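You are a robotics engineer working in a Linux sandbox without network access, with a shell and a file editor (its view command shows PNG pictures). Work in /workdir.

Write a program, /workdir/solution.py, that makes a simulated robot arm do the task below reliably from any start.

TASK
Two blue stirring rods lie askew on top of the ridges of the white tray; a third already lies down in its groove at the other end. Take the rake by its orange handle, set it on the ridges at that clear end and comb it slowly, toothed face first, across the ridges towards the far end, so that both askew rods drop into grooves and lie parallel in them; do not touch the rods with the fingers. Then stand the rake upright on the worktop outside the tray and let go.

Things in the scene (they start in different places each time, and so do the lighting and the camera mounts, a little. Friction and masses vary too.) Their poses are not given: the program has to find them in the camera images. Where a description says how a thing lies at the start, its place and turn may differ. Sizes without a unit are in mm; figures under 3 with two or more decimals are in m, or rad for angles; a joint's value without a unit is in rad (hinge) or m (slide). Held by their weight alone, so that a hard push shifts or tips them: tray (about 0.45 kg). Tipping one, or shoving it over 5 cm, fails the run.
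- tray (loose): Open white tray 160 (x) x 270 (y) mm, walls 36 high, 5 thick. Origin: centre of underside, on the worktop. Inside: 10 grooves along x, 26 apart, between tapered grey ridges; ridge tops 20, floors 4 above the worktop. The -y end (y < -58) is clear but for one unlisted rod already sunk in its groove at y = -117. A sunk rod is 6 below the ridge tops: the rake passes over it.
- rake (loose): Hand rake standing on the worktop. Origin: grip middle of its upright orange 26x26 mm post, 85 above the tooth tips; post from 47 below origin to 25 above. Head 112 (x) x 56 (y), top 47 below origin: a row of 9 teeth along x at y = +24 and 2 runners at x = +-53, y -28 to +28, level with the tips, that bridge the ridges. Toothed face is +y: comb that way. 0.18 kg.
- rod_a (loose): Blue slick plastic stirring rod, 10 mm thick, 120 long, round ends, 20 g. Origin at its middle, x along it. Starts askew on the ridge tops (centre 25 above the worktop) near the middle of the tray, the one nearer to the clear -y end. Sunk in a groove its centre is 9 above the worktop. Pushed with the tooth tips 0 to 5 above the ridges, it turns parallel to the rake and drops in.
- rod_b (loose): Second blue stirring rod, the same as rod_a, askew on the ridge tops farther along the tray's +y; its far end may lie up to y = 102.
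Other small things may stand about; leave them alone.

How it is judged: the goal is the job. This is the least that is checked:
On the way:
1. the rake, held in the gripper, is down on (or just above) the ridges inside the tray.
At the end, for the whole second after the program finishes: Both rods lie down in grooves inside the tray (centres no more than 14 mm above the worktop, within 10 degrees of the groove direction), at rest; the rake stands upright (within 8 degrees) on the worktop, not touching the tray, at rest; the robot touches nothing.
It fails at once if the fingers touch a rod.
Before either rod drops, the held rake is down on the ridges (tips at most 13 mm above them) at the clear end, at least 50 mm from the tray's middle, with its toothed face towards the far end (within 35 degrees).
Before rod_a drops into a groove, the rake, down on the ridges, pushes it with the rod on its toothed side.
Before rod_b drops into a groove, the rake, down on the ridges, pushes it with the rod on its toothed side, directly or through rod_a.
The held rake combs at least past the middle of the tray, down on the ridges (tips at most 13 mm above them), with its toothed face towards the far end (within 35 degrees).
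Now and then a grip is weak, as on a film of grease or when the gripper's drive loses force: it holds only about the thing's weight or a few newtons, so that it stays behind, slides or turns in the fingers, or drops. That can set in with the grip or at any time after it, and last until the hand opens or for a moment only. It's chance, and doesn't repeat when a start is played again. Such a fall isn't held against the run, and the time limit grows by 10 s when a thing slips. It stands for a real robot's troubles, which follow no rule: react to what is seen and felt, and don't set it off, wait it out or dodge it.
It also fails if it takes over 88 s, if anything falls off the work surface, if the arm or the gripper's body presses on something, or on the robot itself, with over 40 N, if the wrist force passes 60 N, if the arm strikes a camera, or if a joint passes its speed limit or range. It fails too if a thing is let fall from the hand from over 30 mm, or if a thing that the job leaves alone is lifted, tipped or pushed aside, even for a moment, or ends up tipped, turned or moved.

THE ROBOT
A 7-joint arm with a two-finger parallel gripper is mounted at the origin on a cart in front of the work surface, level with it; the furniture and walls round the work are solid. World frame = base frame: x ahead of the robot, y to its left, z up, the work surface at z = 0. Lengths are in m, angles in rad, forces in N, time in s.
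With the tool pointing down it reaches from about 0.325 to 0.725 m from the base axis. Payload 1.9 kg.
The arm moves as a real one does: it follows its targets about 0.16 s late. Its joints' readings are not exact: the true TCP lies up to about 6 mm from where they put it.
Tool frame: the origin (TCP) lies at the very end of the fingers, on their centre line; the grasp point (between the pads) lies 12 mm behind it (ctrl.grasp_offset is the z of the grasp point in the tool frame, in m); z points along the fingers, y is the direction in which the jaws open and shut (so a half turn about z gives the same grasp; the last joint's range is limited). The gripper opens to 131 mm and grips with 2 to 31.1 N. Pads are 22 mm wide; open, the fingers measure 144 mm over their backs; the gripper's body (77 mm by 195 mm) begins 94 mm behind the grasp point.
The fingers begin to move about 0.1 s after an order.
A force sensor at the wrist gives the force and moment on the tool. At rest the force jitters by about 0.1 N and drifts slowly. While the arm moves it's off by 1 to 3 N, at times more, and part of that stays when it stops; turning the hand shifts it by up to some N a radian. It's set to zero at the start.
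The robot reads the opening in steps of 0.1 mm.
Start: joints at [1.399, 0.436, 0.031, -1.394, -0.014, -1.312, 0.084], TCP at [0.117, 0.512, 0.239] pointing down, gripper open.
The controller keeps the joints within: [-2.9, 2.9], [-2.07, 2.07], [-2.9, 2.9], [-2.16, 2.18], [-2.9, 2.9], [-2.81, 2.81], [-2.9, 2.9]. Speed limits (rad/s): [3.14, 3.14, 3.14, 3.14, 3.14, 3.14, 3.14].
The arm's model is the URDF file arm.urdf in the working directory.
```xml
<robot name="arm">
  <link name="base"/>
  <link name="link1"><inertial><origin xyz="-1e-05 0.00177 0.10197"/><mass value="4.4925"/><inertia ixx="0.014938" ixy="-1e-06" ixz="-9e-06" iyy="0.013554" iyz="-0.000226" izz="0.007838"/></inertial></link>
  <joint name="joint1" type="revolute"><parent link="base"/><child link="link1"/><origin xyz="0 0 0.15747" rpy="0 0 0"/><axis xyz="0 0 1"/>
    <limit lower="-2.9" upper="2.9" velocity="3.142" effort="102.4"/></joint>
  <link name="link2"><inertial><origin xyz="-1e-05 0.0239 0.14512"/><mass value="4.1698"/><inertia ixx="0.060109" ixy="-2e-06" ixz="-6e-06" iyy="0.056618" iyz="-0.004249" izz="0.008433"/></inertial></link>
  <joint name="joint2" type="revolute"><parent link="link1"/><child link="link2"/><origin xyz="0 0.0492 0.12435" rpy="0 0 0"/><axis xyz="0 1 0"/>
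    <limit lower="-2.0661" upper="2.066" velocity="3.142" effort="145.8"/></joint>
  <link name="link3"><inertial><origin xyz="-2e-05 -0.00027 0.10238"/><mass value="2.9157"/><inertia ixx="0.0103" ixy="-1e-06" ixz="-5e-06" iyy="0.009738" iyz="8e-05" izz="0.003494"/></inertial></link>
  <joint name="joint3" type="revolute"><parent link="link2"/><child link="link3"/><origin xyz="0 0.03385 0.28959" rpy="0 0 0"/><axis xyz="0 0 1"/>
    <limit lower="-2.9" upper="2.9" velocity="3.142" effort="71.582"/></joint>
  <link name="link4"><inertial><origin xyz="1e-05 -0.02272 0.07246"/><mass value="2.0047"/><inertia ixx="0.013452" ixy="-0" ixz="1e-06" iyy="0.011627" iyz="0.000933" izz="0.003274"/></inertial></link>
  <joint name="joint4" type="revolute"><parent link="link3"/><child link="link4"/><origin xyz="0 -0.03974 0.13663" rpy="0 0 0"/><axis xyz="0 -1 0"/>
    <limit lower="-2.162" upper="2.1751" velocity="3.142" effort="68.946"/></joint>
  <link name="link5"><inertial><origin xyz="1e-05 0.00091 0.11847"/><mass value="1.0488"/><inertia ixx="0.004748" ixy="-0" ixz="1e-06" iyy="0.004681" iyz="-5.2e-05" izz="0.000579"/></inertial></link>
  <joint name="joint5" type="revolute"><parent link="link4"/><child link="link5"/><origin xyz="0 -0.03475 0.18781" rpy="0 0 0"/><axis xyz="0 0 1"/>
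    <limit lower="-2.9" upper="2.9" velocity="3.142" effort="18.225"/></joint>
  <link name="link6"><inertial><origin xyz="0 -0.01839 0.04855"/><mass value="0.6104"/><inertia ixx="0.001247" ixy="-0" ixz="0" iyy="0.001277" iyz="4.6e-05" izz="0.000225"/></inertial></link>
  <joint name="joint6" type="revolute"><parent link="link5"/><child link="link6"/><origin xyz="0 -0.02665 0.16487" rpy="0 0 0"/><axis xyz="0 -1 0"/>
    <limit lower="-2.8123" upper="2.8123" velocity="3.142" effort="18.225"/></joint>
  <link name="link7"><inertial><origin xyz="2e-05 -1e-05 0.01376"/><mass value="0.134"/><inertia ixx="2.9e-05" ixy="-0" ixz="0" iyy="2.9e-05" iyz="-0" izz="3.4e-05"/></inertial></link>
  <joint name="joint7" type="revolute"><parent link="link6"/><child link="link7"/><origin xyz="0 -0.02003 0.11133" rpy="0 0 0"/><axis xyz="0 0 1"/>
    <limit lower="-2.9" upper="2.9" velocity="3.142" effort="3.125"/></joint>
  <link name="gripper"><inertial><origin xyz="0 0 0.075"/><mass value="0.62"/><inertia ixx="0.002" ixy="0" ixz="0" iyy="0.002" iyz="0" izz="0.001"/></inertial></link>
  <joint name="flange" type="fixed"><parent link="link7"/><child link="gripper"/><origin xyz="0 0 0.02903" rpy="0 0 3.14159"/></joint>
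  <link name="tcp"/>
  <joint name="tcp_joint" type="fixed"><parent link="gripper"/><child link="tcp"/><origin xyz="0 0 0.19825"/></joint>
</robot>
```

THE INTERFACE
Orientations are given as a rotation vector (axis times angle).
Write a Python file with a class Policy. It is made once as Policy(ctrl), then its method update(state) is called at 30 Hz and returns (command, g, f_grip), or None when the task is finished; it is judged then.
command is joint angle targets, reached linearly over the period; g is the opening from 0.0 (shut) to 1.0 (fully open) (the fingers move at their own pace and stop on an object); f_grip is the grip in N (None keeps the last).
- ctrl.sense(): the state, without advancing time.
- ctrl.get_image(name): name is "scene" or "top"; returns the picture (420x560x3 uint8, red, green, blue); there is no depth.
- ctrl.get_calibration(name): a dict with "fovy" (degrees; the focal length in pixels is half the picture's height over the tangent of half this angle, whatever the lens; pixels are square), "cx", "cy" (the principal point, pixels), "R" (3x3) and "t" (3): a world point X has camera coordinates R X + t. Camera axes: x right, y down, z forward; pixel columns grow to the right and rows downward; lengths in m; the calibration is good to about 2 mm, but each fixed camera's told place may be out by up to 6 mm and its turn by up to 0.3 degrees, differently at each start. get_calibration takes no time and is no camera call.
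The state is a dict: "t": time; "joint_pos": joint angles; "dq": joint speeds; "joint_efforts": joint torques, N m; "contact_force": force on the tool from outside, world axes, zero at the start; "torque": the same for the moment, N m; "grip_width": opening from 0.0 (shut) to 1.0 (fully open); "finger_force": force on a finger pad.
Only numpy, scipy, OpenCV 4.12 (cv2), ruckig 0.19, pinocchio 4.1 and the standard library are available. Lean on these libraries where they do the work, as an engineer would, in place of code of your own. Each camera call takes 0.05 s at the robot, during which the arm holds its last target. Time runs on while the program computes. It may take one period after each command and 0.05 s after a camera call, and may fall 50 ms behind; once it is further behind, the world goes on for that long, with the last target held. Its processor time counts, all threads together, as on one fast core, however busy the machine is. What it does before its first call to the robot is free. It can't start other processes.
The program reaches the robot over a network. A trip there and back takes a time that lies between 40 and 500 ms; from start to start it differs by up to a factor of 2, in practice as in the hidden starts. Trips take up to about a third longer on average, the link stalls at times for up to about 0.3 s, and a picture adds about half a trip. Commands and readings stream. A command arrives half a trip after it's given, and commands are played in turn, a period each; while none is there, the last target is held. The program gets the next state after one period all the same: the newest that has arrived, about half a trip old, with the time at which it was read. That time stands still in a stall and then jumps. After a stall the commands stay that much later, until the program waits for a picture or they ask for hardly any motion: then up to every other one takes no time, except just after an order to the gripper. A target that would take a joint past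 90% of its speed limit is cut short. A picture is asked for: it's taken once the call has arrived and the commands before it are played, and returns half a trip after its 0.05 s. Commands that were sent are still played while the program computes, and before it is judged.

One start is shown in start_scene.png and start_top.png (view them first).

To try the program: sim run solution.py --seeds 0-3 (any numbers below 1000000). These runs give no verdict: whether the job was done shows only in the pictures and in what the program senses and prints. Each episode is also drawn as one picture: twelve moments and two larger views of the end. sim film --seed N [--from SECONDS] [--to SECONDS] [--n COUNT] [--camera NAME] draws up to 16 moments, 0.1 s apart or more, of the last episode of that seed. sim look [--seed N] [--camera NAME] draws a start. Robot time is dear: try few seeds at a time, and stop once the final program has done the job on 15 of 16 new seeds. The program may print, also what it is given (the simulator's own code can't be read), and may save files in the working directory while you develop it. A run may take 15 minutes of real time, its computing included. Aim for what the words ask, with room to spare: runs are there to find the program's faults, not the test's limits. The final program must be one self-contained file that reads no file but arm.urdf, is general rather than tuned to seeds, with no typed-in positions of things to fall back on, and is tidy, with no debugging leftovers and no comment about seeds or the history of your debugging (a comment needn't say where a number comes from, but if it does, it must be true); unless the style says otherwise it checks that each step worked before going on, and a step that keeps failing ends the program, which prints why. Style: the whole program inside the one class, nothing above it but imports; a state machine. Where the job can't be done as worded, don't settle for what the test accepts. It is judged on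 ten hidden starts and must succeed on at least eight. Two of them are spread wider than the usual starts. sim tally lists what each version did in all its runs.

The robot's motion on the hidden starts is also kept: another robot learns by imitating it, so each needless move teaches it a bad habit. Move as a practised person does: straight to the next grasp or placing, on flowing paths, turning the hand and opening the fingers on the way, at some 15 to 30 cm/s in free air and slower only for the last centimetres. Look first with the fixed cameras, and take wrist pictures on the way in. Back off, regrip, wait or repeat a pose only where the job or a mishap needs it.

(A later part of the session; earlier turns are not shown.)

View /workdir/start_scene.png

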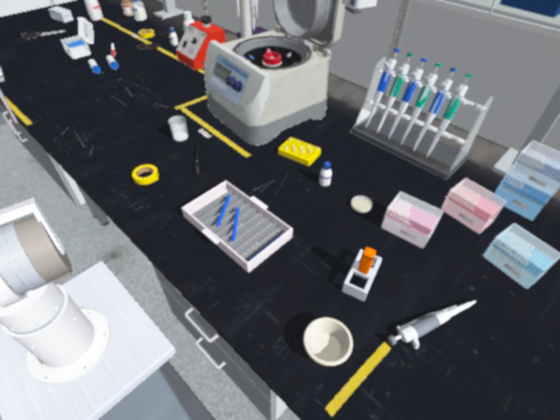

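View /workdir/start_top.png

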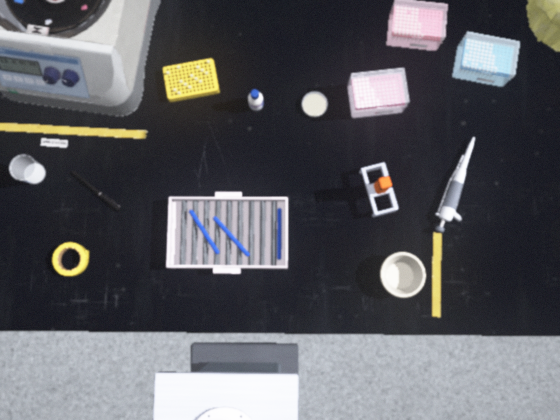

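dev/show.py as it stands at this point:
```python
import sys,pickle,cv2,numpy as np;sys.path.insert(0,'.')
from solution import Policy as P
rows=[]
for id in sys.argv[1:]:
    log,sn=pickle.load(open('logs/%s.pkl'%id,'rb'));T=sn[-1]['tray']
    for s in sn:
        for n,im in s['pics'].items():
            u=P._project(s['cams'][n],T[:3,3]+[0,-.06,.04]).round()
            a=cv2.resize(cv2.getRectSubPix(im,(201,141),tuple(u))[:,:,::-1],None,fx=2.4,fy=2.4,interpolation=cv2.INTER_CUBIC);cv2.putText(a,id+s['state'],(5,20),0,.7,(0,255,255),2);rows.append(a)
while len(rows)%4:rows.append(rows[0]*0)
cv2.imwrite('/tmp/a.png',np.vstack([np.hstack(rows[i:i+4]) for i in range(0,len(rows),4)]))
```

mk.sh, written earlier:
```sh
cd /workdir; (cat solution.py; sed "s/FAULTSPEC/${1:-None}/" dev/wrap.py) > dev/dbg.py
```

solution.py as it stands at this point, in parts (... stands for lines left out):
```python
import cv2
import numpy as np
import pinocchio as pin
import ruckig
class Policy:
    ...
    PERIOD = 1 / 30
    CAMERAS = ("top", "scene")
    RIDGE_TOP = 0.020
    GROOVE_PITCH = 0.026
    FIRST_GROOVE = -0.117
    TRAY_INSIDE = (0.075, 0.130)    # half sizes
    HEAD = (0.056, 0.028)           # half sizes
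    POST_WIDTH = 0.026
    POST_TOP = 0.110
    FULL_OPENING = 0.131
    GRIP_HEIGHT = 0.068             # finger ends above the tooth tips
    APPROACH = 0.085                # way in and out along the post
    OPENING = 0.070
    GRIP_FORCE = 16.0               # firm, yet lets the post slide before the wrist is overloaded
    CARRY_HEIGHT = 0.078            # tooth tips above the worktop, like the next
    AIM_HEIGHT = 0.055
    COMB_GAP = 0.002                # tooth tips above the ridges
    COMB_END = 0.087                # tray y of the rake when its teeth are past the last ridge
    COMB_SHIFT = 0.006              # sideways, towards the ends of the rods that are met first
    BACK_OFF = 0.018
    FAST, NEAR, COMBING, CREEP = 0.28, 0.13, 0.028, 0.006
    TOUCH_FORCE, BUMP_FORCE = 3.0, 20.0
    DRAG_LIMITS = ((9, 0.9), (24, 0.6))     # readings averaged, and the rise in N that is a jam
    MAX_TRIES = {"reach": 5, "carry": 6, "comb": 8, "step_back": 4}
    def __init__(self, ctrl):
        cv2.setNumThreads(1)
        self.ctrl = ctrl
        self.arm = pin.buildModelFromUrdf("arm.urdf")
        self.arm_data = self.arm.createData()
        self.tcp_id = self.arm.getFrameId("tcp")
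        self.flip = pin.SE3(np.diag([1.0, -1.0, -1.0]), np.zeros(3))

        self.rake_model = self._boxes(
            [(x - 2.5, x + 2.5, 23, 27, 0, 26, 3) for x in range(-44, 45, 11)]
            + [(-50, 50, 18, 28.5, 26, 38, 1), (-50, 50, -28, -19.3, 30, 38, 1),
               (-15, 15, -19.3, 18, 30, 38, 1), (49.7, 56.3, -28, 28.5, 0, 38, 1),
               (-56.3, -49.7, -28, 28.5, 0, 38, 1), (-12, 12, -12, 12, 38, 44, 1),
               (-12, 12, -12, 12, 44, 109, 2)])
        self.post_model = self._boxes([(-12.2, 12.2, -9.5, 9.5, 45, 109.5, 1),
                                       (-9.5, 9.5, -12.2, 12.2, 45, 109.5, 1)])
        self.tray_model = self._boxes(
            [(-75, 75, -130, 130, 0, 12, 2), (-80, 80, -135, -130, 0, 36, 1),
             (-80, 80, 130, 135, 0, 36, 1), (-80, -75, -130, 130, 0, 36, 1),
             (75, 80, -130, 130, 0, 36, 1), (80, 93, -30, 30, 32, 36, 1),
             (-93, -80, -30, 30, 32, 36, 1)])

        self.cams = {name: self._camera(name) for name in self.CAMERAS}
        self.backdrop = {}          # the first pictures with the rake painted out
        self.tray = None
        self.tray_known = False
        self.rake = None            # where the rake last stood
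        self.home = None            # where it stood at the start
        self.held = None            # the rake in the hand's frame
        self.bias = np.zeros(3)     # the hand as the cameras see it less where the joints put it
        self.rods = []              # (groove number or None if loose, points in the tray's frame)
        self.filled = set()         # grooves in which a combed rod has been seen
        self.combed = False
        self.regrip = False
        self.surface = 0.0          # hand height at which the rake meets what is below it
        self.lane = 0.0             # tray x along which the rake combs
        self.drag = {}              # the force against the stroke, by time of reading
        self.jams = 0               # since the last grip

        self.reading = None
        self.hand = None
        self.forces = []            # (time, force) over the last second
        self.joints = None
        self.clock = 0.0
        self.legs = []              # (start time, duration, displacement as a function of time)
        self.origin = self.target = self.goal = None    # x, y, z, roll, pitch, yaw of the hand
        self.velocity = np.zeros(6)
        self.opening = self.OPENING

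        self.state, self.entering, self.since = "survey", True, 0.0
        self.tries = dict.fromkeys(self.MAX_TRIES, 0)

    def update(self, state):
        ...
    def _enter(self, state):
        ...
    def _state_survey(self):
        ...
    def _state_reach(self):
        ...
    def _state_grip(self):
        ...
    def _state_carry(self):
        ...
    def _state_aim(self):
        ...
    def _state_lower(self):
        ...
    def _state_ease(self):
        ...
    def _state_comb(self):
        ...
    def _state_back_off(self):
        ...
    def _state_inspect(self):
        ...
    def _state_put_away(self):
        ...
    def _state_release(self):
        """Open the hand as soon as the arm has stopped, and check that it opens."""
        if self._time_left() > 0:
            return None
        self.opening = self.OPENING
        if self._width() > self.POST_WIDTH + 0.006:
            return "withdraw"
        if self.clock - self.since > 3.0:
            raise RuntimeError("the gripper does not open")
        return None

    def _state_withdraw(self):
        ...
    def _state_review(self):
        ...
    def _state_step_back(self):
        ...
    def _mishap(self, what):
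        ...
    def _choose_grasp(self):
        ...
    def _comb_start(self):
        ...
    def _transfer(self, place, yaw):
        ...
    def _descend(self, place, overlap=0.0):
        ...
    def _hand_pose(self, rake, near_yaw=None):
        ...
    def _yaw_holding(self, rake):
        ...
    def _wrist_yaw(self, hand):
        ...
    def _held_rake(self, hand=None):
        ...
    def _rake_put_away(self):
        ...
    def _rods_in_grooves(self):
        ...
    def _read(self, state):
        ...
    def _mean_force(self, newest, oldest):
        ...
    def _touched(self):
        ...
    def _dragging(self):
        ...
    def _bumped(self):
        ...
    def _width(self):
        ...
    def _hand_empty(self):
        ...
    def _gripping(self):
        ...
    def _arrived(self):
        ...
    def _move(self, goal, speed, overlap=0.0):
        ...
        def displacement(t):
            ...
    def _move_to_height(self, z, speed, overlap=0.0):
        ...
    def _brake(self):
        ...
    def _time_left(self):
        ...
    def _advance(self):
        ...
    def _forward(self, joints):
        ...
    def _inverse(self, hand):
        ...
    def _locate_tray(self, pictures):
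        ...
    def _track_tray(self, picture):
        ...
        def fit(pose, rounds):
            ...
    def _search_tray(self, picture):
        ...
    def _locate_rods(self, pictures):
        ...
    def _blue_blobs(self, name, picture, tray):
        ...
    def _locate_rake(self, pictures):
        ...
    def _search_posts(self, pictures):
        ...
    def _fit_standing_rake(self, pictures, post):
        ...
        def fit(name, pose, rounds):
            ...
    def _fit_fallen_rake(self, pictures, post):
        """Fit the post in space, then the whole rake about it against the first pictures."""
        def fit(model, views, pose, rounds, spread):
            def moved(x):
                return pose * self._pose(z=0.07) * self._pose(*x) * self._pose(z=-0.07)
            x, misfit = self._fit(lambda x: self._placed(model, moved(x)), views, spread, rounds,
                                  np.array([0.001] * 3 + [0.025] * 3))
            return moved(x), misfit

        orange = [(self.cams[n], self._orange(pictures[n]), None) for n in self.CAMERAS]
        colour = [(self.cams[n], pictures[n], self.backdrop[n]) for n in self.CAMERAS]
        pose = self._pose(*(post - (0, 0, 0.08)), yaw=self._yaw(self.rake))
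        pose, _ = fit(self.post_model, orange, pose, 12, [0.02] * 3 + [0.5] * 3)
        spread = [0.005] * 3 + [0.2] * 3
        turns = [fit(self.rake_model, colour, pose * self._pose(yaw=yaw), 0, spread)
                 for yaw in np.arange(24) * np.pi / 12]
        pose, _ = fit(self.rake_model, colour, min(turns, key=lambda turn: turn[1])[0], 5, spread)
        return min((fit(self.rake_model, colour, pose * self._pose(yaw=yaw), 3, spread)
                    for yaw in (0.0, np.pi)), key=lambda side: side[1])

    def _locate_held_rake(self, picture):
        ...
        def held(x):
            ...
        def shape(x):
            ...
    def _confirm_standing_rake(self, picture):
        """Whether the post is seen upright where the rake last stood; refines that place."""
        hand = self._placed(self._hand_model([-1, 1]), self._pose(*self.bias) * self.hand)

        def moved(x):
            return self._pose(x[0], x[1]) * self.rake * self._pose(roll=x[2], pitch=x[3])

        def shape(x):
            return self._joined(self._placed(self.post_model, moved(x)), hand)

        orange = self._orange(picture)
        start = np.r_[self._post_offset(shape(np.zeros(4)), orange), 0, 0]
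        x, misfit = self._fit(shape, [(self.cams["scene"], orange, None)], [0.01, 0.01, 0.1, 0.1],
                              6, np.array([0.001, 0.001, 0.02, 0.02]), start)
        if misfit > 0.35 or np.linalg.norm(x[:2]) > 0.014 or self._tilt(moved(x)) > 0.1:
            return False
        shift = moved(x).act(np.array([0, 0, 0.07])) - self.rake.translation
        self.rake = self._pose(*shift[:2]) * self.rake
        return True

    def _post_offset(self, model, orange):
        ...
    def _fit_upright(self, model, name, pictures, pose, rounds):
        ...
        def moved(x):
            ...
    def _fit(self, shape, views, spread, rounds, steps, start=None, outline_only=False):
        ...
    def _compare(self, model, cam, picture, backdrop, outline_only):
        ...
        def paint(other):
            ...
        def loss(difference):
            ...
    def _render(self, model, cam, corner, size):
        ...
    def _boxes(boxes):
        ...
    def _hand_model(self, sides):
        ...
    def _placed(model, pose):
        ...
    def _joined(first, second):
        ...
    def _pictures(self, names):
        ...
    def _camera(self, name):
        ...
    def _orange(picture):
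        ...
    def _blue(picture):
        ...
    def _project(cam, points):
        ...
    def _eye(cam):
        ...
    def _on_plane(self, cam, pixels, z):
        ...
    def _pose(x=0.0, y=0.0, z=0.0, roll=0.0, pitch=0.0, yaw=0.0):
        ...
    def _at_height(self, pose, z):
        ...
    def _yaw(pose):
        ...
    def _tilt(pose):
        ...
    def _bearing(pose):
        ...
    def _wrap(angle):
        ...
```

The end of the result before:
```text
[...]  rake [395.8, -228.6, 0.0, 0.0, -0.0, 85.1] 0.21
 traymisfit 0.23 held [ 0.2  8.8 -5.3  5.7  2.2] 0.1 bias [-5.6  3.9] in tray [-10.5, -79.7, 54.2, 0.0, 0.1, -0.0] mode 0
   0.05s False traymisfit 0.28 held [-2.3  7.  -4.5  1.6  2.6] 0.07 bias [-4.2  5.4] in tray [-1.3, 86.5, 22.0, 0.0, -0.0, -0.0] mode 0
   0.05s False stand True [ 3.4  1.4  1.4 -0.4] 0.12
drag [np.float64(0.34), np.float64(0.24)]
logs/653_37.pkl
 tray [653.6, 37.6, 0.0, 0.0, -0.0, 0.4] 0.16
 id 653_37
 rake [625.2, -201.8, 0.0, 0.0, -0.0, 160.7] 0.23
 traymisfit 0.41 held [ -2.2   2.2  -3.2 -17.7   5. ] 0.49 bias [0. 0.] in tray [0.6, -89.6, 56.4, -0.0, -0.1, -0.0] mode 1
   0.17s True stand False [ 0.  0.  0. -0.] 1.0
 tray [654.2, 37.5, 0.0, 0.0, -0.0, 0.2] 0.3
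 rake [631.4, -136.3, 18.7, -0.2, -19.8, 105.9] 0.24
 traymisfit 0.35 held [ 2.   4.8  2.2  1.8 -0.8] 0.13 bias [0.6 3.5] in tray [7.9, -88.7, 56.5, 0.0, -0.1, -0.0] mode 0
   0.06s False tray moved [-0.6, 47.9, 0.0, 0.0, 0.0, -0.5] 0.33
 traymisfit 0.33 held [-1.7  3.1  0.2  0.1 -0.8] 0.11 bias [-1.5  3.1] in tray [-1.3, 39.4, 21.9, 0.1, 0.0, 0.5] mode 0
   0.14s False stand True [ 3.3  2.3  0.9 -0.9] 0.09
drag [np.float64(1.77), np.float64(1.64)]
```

```bash
cd /workdir; python3 - <<'E'
s=open('solution.py').read()
def rep(a,b):
    global s
    assert s.count(a)==1,(s.count(a),a)
    s=s.replace(a,b)
rep('''check that it opens."""
''','''check that it opens."""
        if self.entering:
            self.last_yaw = self._yaw(self._held_rake())
''')
rep('''        self.held = None            # the''','''        self.last_yaw = 0.0         # how it was turned when it left the hand
        self.held = None            # the''')
rep("yaw=self._yaw(self.rake))","yaw=self.last_yaw)")
rep('''        orange = [(self.cams[n]''','''        def doubt(candidate):
            return candidate[1] + 0.025 * abs(self._wrap(self._yaw(candidate[0]) - self.last_yaw))

        orange = [(self.cams[n]''')
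rep("colour, min(turns, key=lambda turn: turn[1])[0], 5","colour, min(turns, key=doubt)[0], 5")
rep("for yaw in (0.0, np.pi)), key=lambda side: side[1])","for yaw in (0.0, np.pi)), key=doubt)")
open('solution.py','w').write(s)
E
sh dev/mk.sh "[('carry',1.4,.07,27.5,16),0,('none',0,0,0,0),('put_away',1.0,.35,28,16),0,0,('carry',0,.5,28,16)]"; sim run dev/dbg.py --seeds 5,9,10,11
```

```text
seed 5: ran (25.4 s, 0.64 s of it while the program computed)
  peaks (forces smoothed over 0.04 s; joint_speed as a share of its limit): {'wrist_N': 8.23, 'joint_speed': 0.54}
  printed:
     tray [653.6, 37.6, 0.0, 0.0, -0.0, 0.4] 0.16
     id 653_37
     rake [625.2, -201.8, 0.0, 0.0, -0.0, 160.7] 0.23
     rods [(0, -115), (None, -7), (None, 56), (None, 61), (None, 0), (0, -112)]
     held [-0.4  4.2 -6.2 -1.2  2.5] 0.13 bias [0.8 5.9] in tray [-4.8, -77.4, 56.1, -0.0, -0.1, -0.0] mode 1
     touch 0.0
     rods [(8, 85), (6, 36), (0, -112)]
     held [-1.6  3.1 -1.   1.6  3.5] 0.1 bias [-2.6  3. ] in tray [-9.5, 85.2, 21.9, 0.0, 0.0, 0.0] mode 1
     touch 0.4
     stand True [10.   4.7  4.8 -2.8] 0.09
     rods [(0, -115), (6, 35), (8, 89), (8, 89), (6, 36), (0, -113)]
    Done: the rods lie in grooves and the rake stands on the worktop.
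     reach@0.7 grip@5.4 carry@6.0 aim@8.9 lower@9.2 ease@10.8 comb@11.6 inspect@18.2 put_away@18.5 release@21.9 withdraw@22.5 review@23.4 done@24.0
     comb Fy -0.4 0.2 Fz -2.1 -1.2
seed 9: ran (32.52 s, 0.8 s of it while the program computed)
  peaks (forces smoothed over 0.04 s; joint_speed as a share of its limit): {'wrist_N': 10.34, 'joint_speed': 0.56}
  printed:
     tray [559.7, 8.4, 0.0, 0.0, -0.0, 9.4] 0.12
     id 559_8
     rake [542.6, -227.5, 0.0, 0.0, -0.0, 118.2] 0.28
     rods [(0, -116), (None, 0), (None, 51), (None, 56), (None, 5), (0, -116)]
     FAULT carry 0 0.5 28 16
    Recovering: the rake slipped or caught on the way to the tray.
     stand True [ 4.5  2.5  2.4 -0.9] 0.23
     held [ 3.   4.8 -3.9 -4.2  0.2] 0.1 bias [6.3 7.7] in tray [-2.2, -78.5, 56.1, -0.0, -0.1, -0.0] mode 0
     touch -0.0
    Recovering: the rake has caught on something.
     tray moved [-0.3, 15.3, 0.0, 0.0, 0.0, -0.0] 0.22
     rods [(0, -116)]
     held [ 3.   6.8  0.6 -1.7 -0.5] 0.12 bias [4.4 8.2] in tray [-6.8, 21.2, 22.0, 0.1, -0.0, 0.1] mode 0
     rods [(7, 62), (6, 36), (0, -116)]
     held [ 1.6  5.7 -0.4 -2.4  1.9] 0.11 bias [2.8 7.9] in tray [-8.0, 86.9, 24.3, 0.0, -0.0, -0.0] mode 0
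     touch 0.3
     stand True [ 2.1 -2.4 -1.2 -0.2] 0.13
     rods [(0, -117), (6, 35), (7, 61), (7, 62), (6, 36), (0, -116)]
    Done: the rods lie in grooves and the rake stands on the worktop.
     reach@0.6 grip@5.3 carry@5.9 release@6.9 withdraw@7.7 review@8.2 reach@8.9 grip@10.3 carry@10.9 aim@13.3 lower@13.7 ease@15.3 comb@16.2 back_off@21.1 inspect@21.9 comb@22.2 inspect@25.0 put_away@25.4 release@28.8 withdraw@29.5 review@30.4 done@31.1
     comb Fy -0.6 0.4 Fz -2.4 -1.8
seed 10: ran (26.32 s, 1.66 s of it while the program computed)
  peaks (forces smoothed over 0.04 s; joint_speed as a share of its limit): {'wrist_N': 8.72, 'joint_speed': 0.57}
  printed:
     tray [626.9, 44.9, 0.0, 0.0, 0.0, -12.2] 0.13
     id 626_44
     rake [432.4, -127.9, 0.0, 0.0, -0.0, 63.9] 0.15
     rods [(None, 57), (None, -8), (0, -116), (None, 68), (None, 0)]
     held [ 1.9  8.3 -7.3  2.7  1.2] 0.13 bias [-0.8  6.3] in tray [-15.8, -83.7, 54.8, 0.0, 0.1, 0.0] mode 0
     touch -0.2
     rods [(8, 89), (7, 65)]
     held [-0.9  5.9 -0.4 -1.9 -0.2] 0.13 bias [0.8 7.7] in tray [-5.2, 88.6, 21.9, -0.0, 0.0, 0.0] mode 0
     FAULT put_away 1.0 0.35 28 16
    Recovering: the rake slipped or caught on the way to the worktop.
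     touch 82.7
     stand False [0. 0. 0. 0.] 1.0
     tray [626.8, 41.6, 0.0, 0.0, 0.0, -11.0] 0.12
    Gave up in state 'survey': the rake is not found standing.
     reach@0.5 grip@4.8 carry@5.7 aim@7.7 lower@8.0 ease@9.6 comb@10.5 inspect@17.1 put_away@17.4 release@19.2 withdraw@19.9 review@20.7 step_back@21.2 survey@23.3
     comb Fy -0.4 0.2 Fz -2.4 -1.6
seed 11: ran (35.01 s, 1.31 s of it while the program computed)
  peaks (forces smoothed over 0.04 s; joint_speed as a share of its limit): {'wrist_N': 9.7, 'joint_speed': 0.6}
  printed:
     tray [511.7, 13.8, 0.0, 0.0, 0.0, -16.1] 0.07
     id 511_13
     rake [503.7, -349.3, 0.0, 0.0, -0.0, 134.7] 0.27
     rods [(None, 52), (None, 0), (0, -115), (None, 62), (None, 9)]
     FAULT carry 1.4 0.07 27.5 16
    Recovering: the rake slipped or caught on the way to the tray.
     stand False [0. 0. 0. 0.] 1.0
     tray [511.9, 14.5, 0.0, 0.0, 0.0, -16.0] 0.17
     rake [501.7, -186.9, 0.0, 0.0, -0.0, 57.1] 0.33
     rods [(None, 52), (None, 0), (0, -116), (None, 62), (None, 9)]
     held [-5.9  3.  -4.4 -0.1 -2.3] 0.21 bias [-6.6  2.8] in tray [-12.9, -81.8, 56.0, 0.0, -0.1, -0.0] mode 0
     touch -0.5
     rods [(6, 38)]
     held [-8.2  2.4 -0.5  1.3  0.7] 0.15 bias [-9.3  1.3] in tray [-8.7, 84.6, 21.9, -0.0, 0.0, -0.0] mode 0
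     touch 0.3
     stand True [ 5.4  2.2 -0.4 -0.7] 0.13
     rods [(9, 124), (6, 39), (0, -116), (9, 120), (6, 38)]
    Done: the rods lie in grooves and the rake stands on the worktop.
     reach@0.4 grip@5.6 carry@6.3 release@8.2 withdraw@9.1 review@9.6 step_back@10.1 survey@12.2 reach@12.7 grip@16.1 carry@16.7 aim@18.7 lower@19.0 ease@20.7 comb@21.3 inspect@27.6 put_away@27.9 release@31.6 withdraw@32.2 review@33.2 done@33.6
     comb Fy -0.6 0.1 Fz -2.4 -1.8
seed 5 drawn, picture: /workdir/pics/film_26_5.png
seed 9 drawn, picture: /workdir/pics/film_26_9.png
seed 10 drawn, picture: /workdir/pics/film_26_10.png
seed 11 drawn, picture: /workdir/pics/film_26_11.png
4 run
```

```bash
cd /workdir; python3 dev/show.py 626_44 559_8
```

View /tmp/a.png

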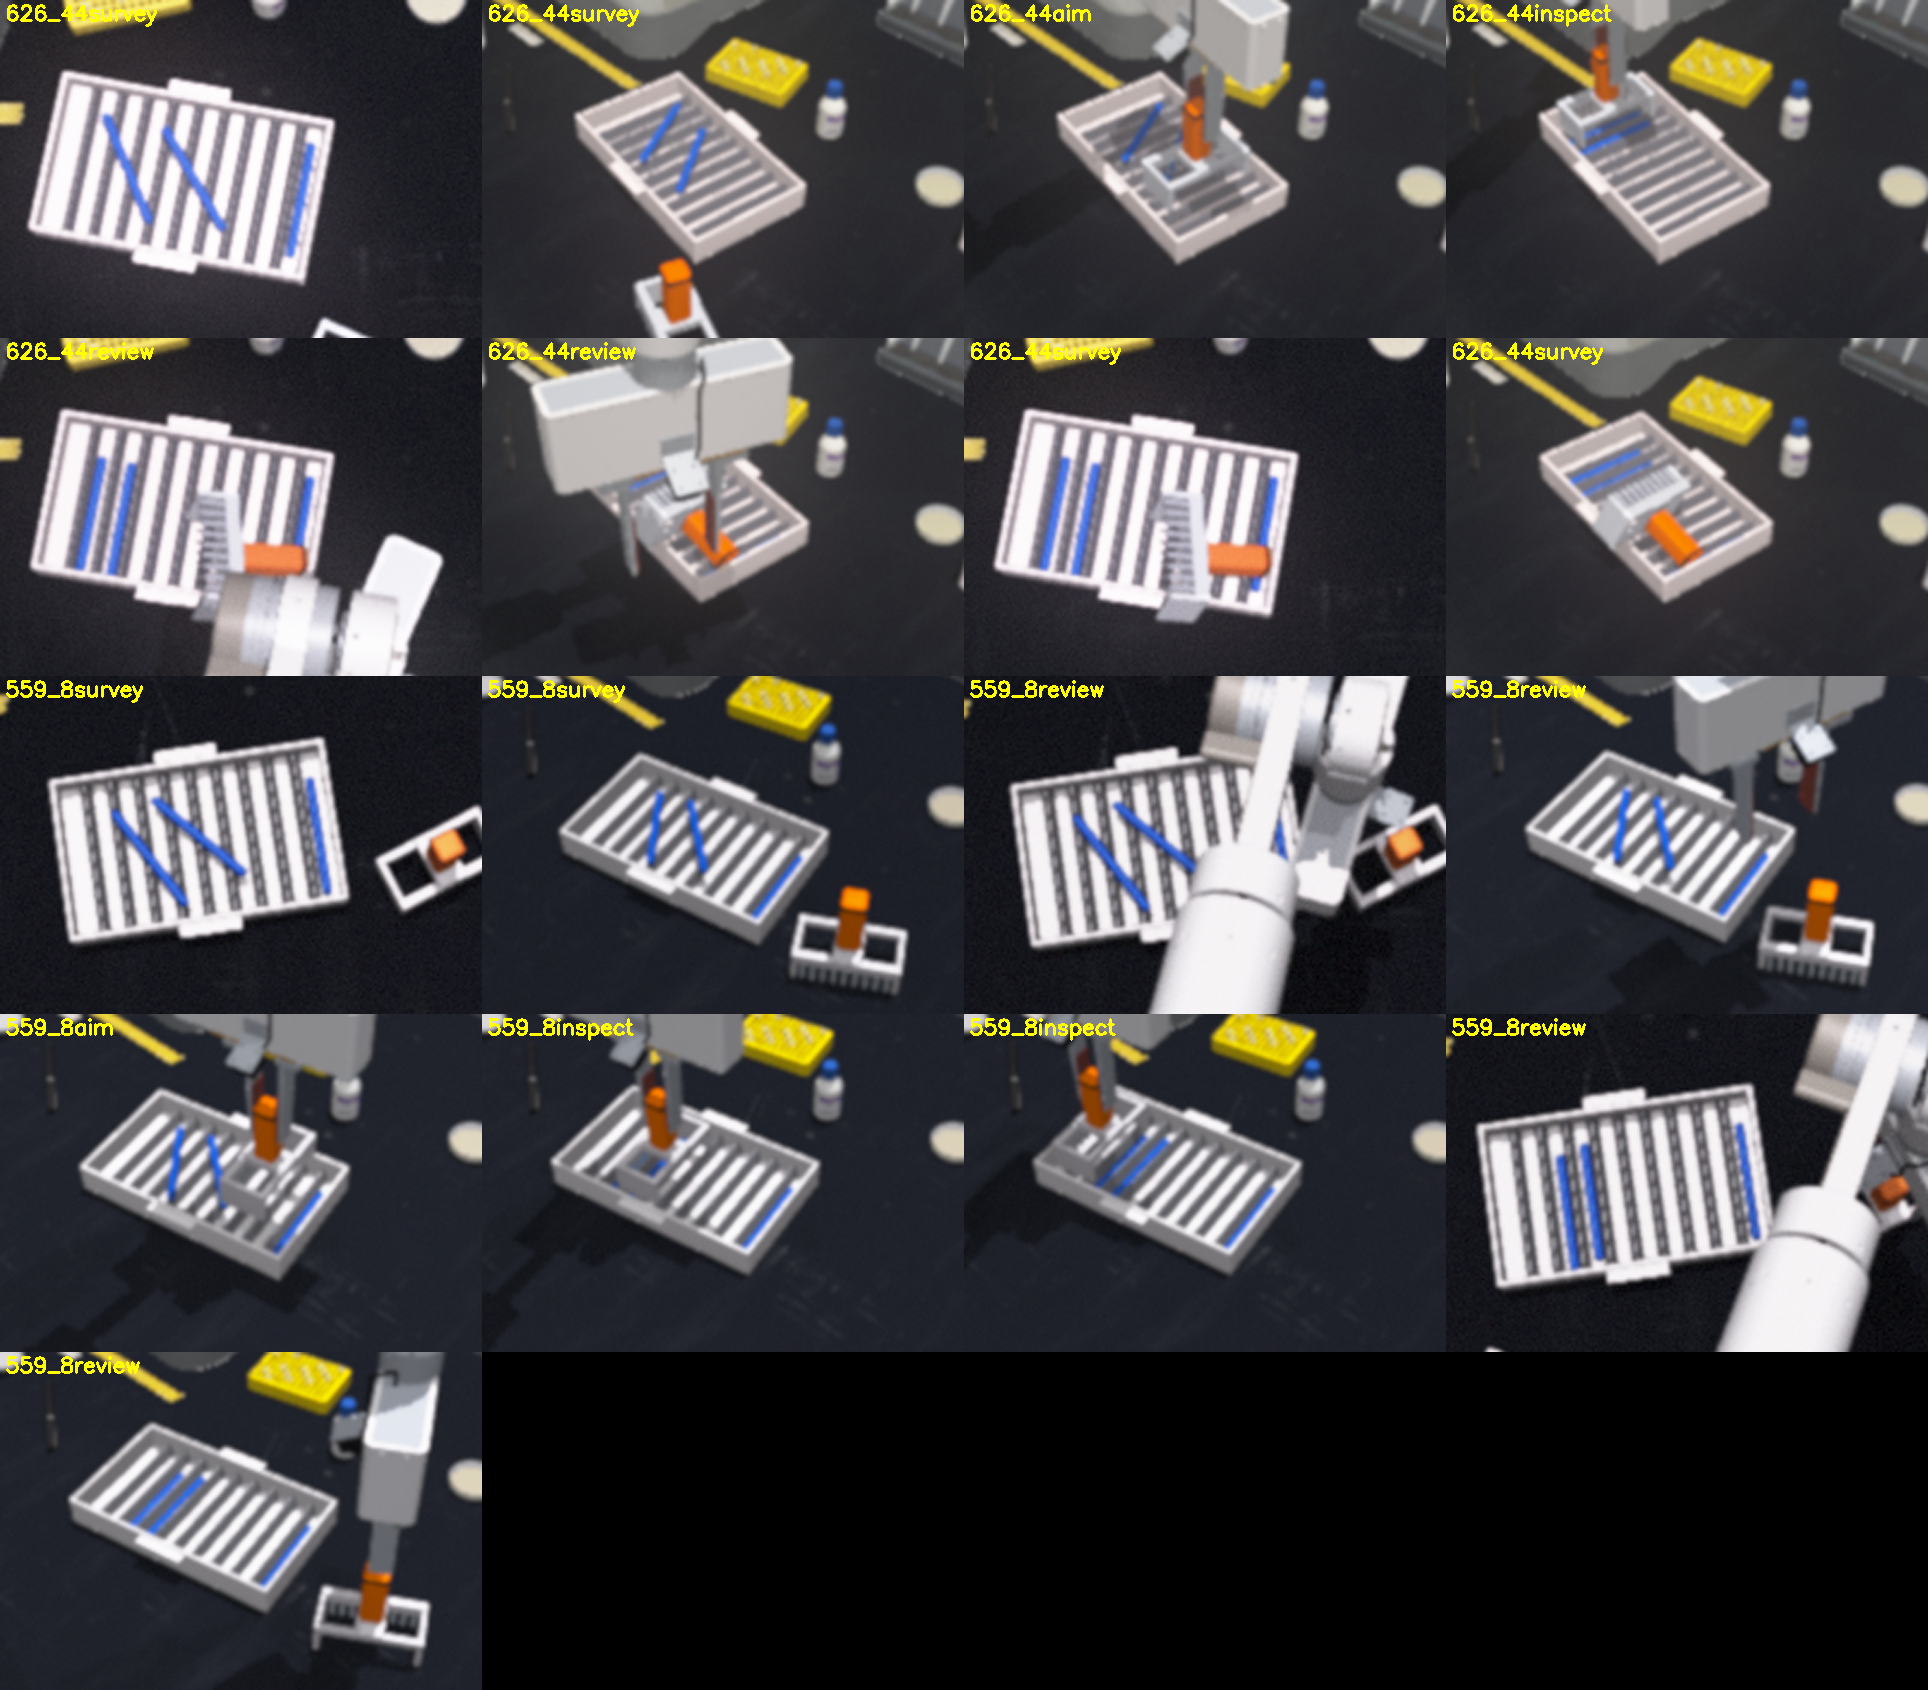

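```bash
cd /workdir; python3 - <<'E'
s=open('solution.py').read()
def rep(a,b):
    global s
    assert s.count(a)==1,(s.count(a),a)
    s=s.replace(a,b)
rep('''        if misfit > 0.35 or np.linalg.norm(x[:2]) > 0.014 or self._tilt(moved(x)) > 0.1:
            return False
        shift = moved(x).act(np.array([0, 0, 0.07])) - self.rake.translation
        self.rake = self._pose(*shift[:2]) * self.rake
''','''        shift = (moved(x).act(np.array([0, 0, 0.08])) - self.rake.translation)[:2]
        if misfit > 0.35 or np.linalg.norm(shift) > 0.013 or self._tilt(moved(x)) > 0.13:
            return False
        self.rake = self._pose(*shift) * self.rake
''')
open('solution.py','w').write(s)
E
sh dev/mk.sh "[('carry',0,.27,27,16),('put_away',0,.3,27,16),('carry',0,.33,27,16)]"; sim run dev/dbg.py --seeds 20-23
```

```text
seed 20: ran (26.19 s, 0.66 s of it while the program computed)
  peaks (forces smoothed over 0.04 s; joint_speed as a share of its limit): {'wrist_N': 10.37, 'joint_speed': 0.26}
  printed:
     tray [557.6, 24.9, 0.0, 0.0, -0.0, 0.9] 0.11
     id 557_24
     rake [554.9, -373.2, 0.0, 0.0, -0.0, 15.0] 0.18
     rods [(0, -116), (None, 51), (None, -10), (None, 59), (None, -2)]
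     FAULT carry 0 0.33 27 16
     held [-1.  -1.  -3.1 19.6  0.2] 0.1 bias [-1.1 -1. ] in tray [-10.0, -93.1, 36.1, -0.0, -0.1, -0.1] mode 0
     touch 1.8
     rods [(6, 37)]
     held [-0.3  1.3 -1.3  1.4 -0.8] 0.1 bias [-0.9 -0.1] in tray [-7.1, 87.6, 22.0, -0.0, 0.0, -0.0] mode 0
     touch 0.2
     stand True [ 2.7 -2.1 -0.1  1.9] 0.06
     rods [(0, -116), (6, 35), (9, 123), (9, 122), (6, 37)]
    Done: the rods lie in grooves and the rake stands on the worktop.
     reach@0.7 grip@5.9 carry@6.7 aim@8.9 lower@9.3 ease@10.4 comb@11.3 inspect@17.9 put_away@18.3 release@22.3 withdraw@23.0 review@23.9 done@24.8
     comb Fy -0.6 0.0 Fz -2.0 -1.3
seed 21: ran (26.77 s, 1.19 s of it while the program computed)
  peaks (forces smoothed over 0.04 s; joint_speed as a share of its limit): {'wrist_N': 31.57, 'joint_speed': 0.22}
  printed:
     tray [610.2, 89.7, 0.0, 0.0, 0.0, -14.1] 0.22
     id 610_89
     rake [430.2, -230.0, 0.0, 0.0, 0.0, -8.1] 0.16
     rods [(None, 55), (None, 2), (0, -117), (None, 66), (None, 12)]
     held [ 5.1 10.1 -5.2 -1.   1.8] 0.09 bias [ 5.3 11. ] in tray [-8.3, -71.1, 55.6, 0.0, -0.0, -0.1] mode 0
     touch -0.1
     rods [(8, 91), (5, 11)]
     held [ 4.6 12.6 -0.3 -0.7  2.4] 0.11 bias [ 4.5 13.7] in tray [-7.7, 89.2, 22.0, -0.0, 0.0, -0.0] mode 0
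     FAULT put_away 0 0.3 27 16
    Recovering: the rake slipped or caught on the way to the worktop.
     touch 22.8
     stand False [0. 0. 0. 0.] 1.0
     tray [610.2, 89.6, 0.0, 0.0, 0.0, -14.1] 0.23
     rake [433.9, -238.0, 0.0, 0.0, 0.0, -7.6] 0.17
     rods [(8, 90), (5, 9), (0, -116), (8, 91), (5, 11)]
    Done: the rods lie in grooves and the rake stands on the worktop.
     reach@0.4 grip@5.1 carry@5.6 aim@7.8 lower@8.1 ease@9.6 comb@10.4 inspect@16.7 put_away@17.0 release@19.9 withdraw@20.3 review@21.3 step_back@21.8 survey@24.4 done@24.9
     comb Fy -0.3 0.2 Fz -2.2 -1.6
seed 22: stopped at 88.00 s: out of time (88.0 s, 2.23 s of it while the program computed)
  peaks (forces smoothed over 0.04 s; joint_speed as a share of its limit): {'wrist_N': 11.1, 'joint_speed': 0.32}
  printed:
     tray [453.2, -7.1, 0.0, 0.0, -0.0, 5.1] 0.11
     id 453_-7
     rake [610.1, -245.7, 0.0, 0.0, 0.0, -0.1] 0.15
     rods [(0, -115), (None, 0), (None, 51), (None, 58), (None, 6), (0, -113)]
     FAULT carry 0 0.27 27 16
     held [-0.5  3.5  3.8 17.   1.1] 0.07 bias [-0.9  3.5] in tray [-2.0, -81.0, 39.3, -0.0, -0.1, -0.1] mode 0
     touch -2.1
     rods [(6, 41), (0, -113)]
     held [-3.1  1.7  0.   1.1  0.7] 0.1 bias [-4.2  0.7] in tray [-9.6, 84.4, 22.0, 0.0, 0.0, 0.0] mode 0
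     touch 0.3
     stand True [ 2.6  1.7  0.1 -1.9] 0.1
     rods [(6, 40), (6, 41), (0, -114)]
     tray [453.3, -7.2, 0.0, 0.0, -0.0, 5.1] 0.14
     rake [612.0, -244.0, 0.0, 0.0, 0.0, -0.3] 0.15
     rods [(0, -115), (6, 40), (6, 41), (0, -113)]
     held [-0.6  3.7 -1.2  3.1  0.1] 0.07 bias [-2.7  1.7] in tray [1.2, -82.5, 56.4, -0.0, -0.1, -0.1] mode 0
     touch -0.2
     rods [(6, 41), (0, -113)]
     held [-3.5  1.5 -0.1  1.9  0.9] 0.1 bias [-4.9 -0.2] in tray [-2.5, 85.3, 22.0, 0.0, 0.0, 0.0] mode 0
     touch 0.3
     stand True [ 4.7  2.2  0.2 -3.2] 0.11
     rods [(6, 40), (6, 41), (0, -114)]
     tray [453.4, -7.1, 0.0, 0.0, -0.0, 5.0] 0.14
     rake [612.3, -243.4, 0.0, 0.0, -0.0, 0.1] 0.15
     rods [(0, -115), (6, 40), (6, 41), (0, -113)]
     held [-1.5  2.9 -1.7  2.9 -0.4] 0.08 bias [-3.2  1. ] in tray [0.6, -82.1, 55.9, -0.0, -0.1, -0.1] mode 0
     touch -0.1
     rods [(6, 41), (0, -113)]
     held [-4.1  0.2 -0.4  0.4  0.8] 0.09 bias [-4.5 -0.1] in tray [-2.0, 85.9, 22.0, 0.0, 0.0, -0.0] mode 0
     touch 0.2
     stand True [ 3.5  3.1  0.7 -2.5] 0.11
     rods [(6, 40), (6, 41), (0, -114)]
     tray [453.3, -7.2, 0.0, 0.0, -0.0, 5.1] 0.14
     rake [612.0, -243.5, 0.0, 0.0, -0.0, 0.1] 0.15
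     rods [(0, -115), (6, 40), (6, 41), (0, -113)]
     held [ 0.   4.6 -1.4  4.1  0.6] 0.08 bias [-2.8  1.8] in tray [1.2, -81.5, 56.4, -0.0, -0.1, -0.1] mode 0
     touch -0.1
seed 23: ran (26.67 s, 1.24 s of it while the program computed)
  peaks (forces smoothed over 0.04 s; joint_speed as a share of its limit): {'wrist_N': 34.57, 'joint_speed': 0.59}
  printed:
     tray [502.9, 112.9, 0.0, 0.0, 0.0, -13.5] 0.12
     id 502_112
     rake [629.5, -123.4, 0.0, 0.0, -0.0, 72.3] 0.21
     rods [(None, 53), (None, 0), (0, -115), (None, 63), (None, 11)]
     held [ 1.7  3.8 -2.7  0.5 -0.5] 0.19 bias [1.4 3.3] in tray [-6.9, -79.6, 56.9, 0.0, -0.2, -0.1] mode 0
     touch 0.0
     rods [(8, 91), (6, 40)]
     held [-0.9  3.7 -1.1  1.1 -0.4] 0.11 bias [-1.6  2.4] in tray [-9.9, 85.2, 21.9, -0.0, 0.0, 0.0] mode 0
     FAULT put_away 0 0.3 27 16
    Recovering: the rake slipped or caught on the way to the worktop.
     touch 22.8
     stand False [ 0.7  0.7 -0.1  0.3] 0.77
     tray [503.0, 113.0, 0.0, 0.0, 0.0, -13.4] 0.1
     rake [638.8, -124.1, 0.0, 0.0, -0.0, 72.4] 0.23
     rods [(8, 93), (6, 41), (0, -116), (8, 92), (6, 40)]
    Done: the rods lie in grooves and the rake stands on the worktop.
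     reach@0.5 grip@4.9 carry@5.5 aim@7.6 lower@8.0 ease@9.6 comb@10.2 inspect@16.6 put_away@17.0 release@19.6 withdraw@20.0 review@21.0 step_back@21.6 survey@24.1 done@24.8
     comb Fy -0.6 0.1 Fz -2.1 -1.3
seed 20 drawn, picture: /workdir/pics/film_30_20.png
seed 21 drawn, picture: /workdir/pics/film_30_21.png
seed 22 drawn, picture: /workdir/pics/film_30_22.png
seed 23 drawn, picture: /workdir/pics/film_30_23.png
4 run
```

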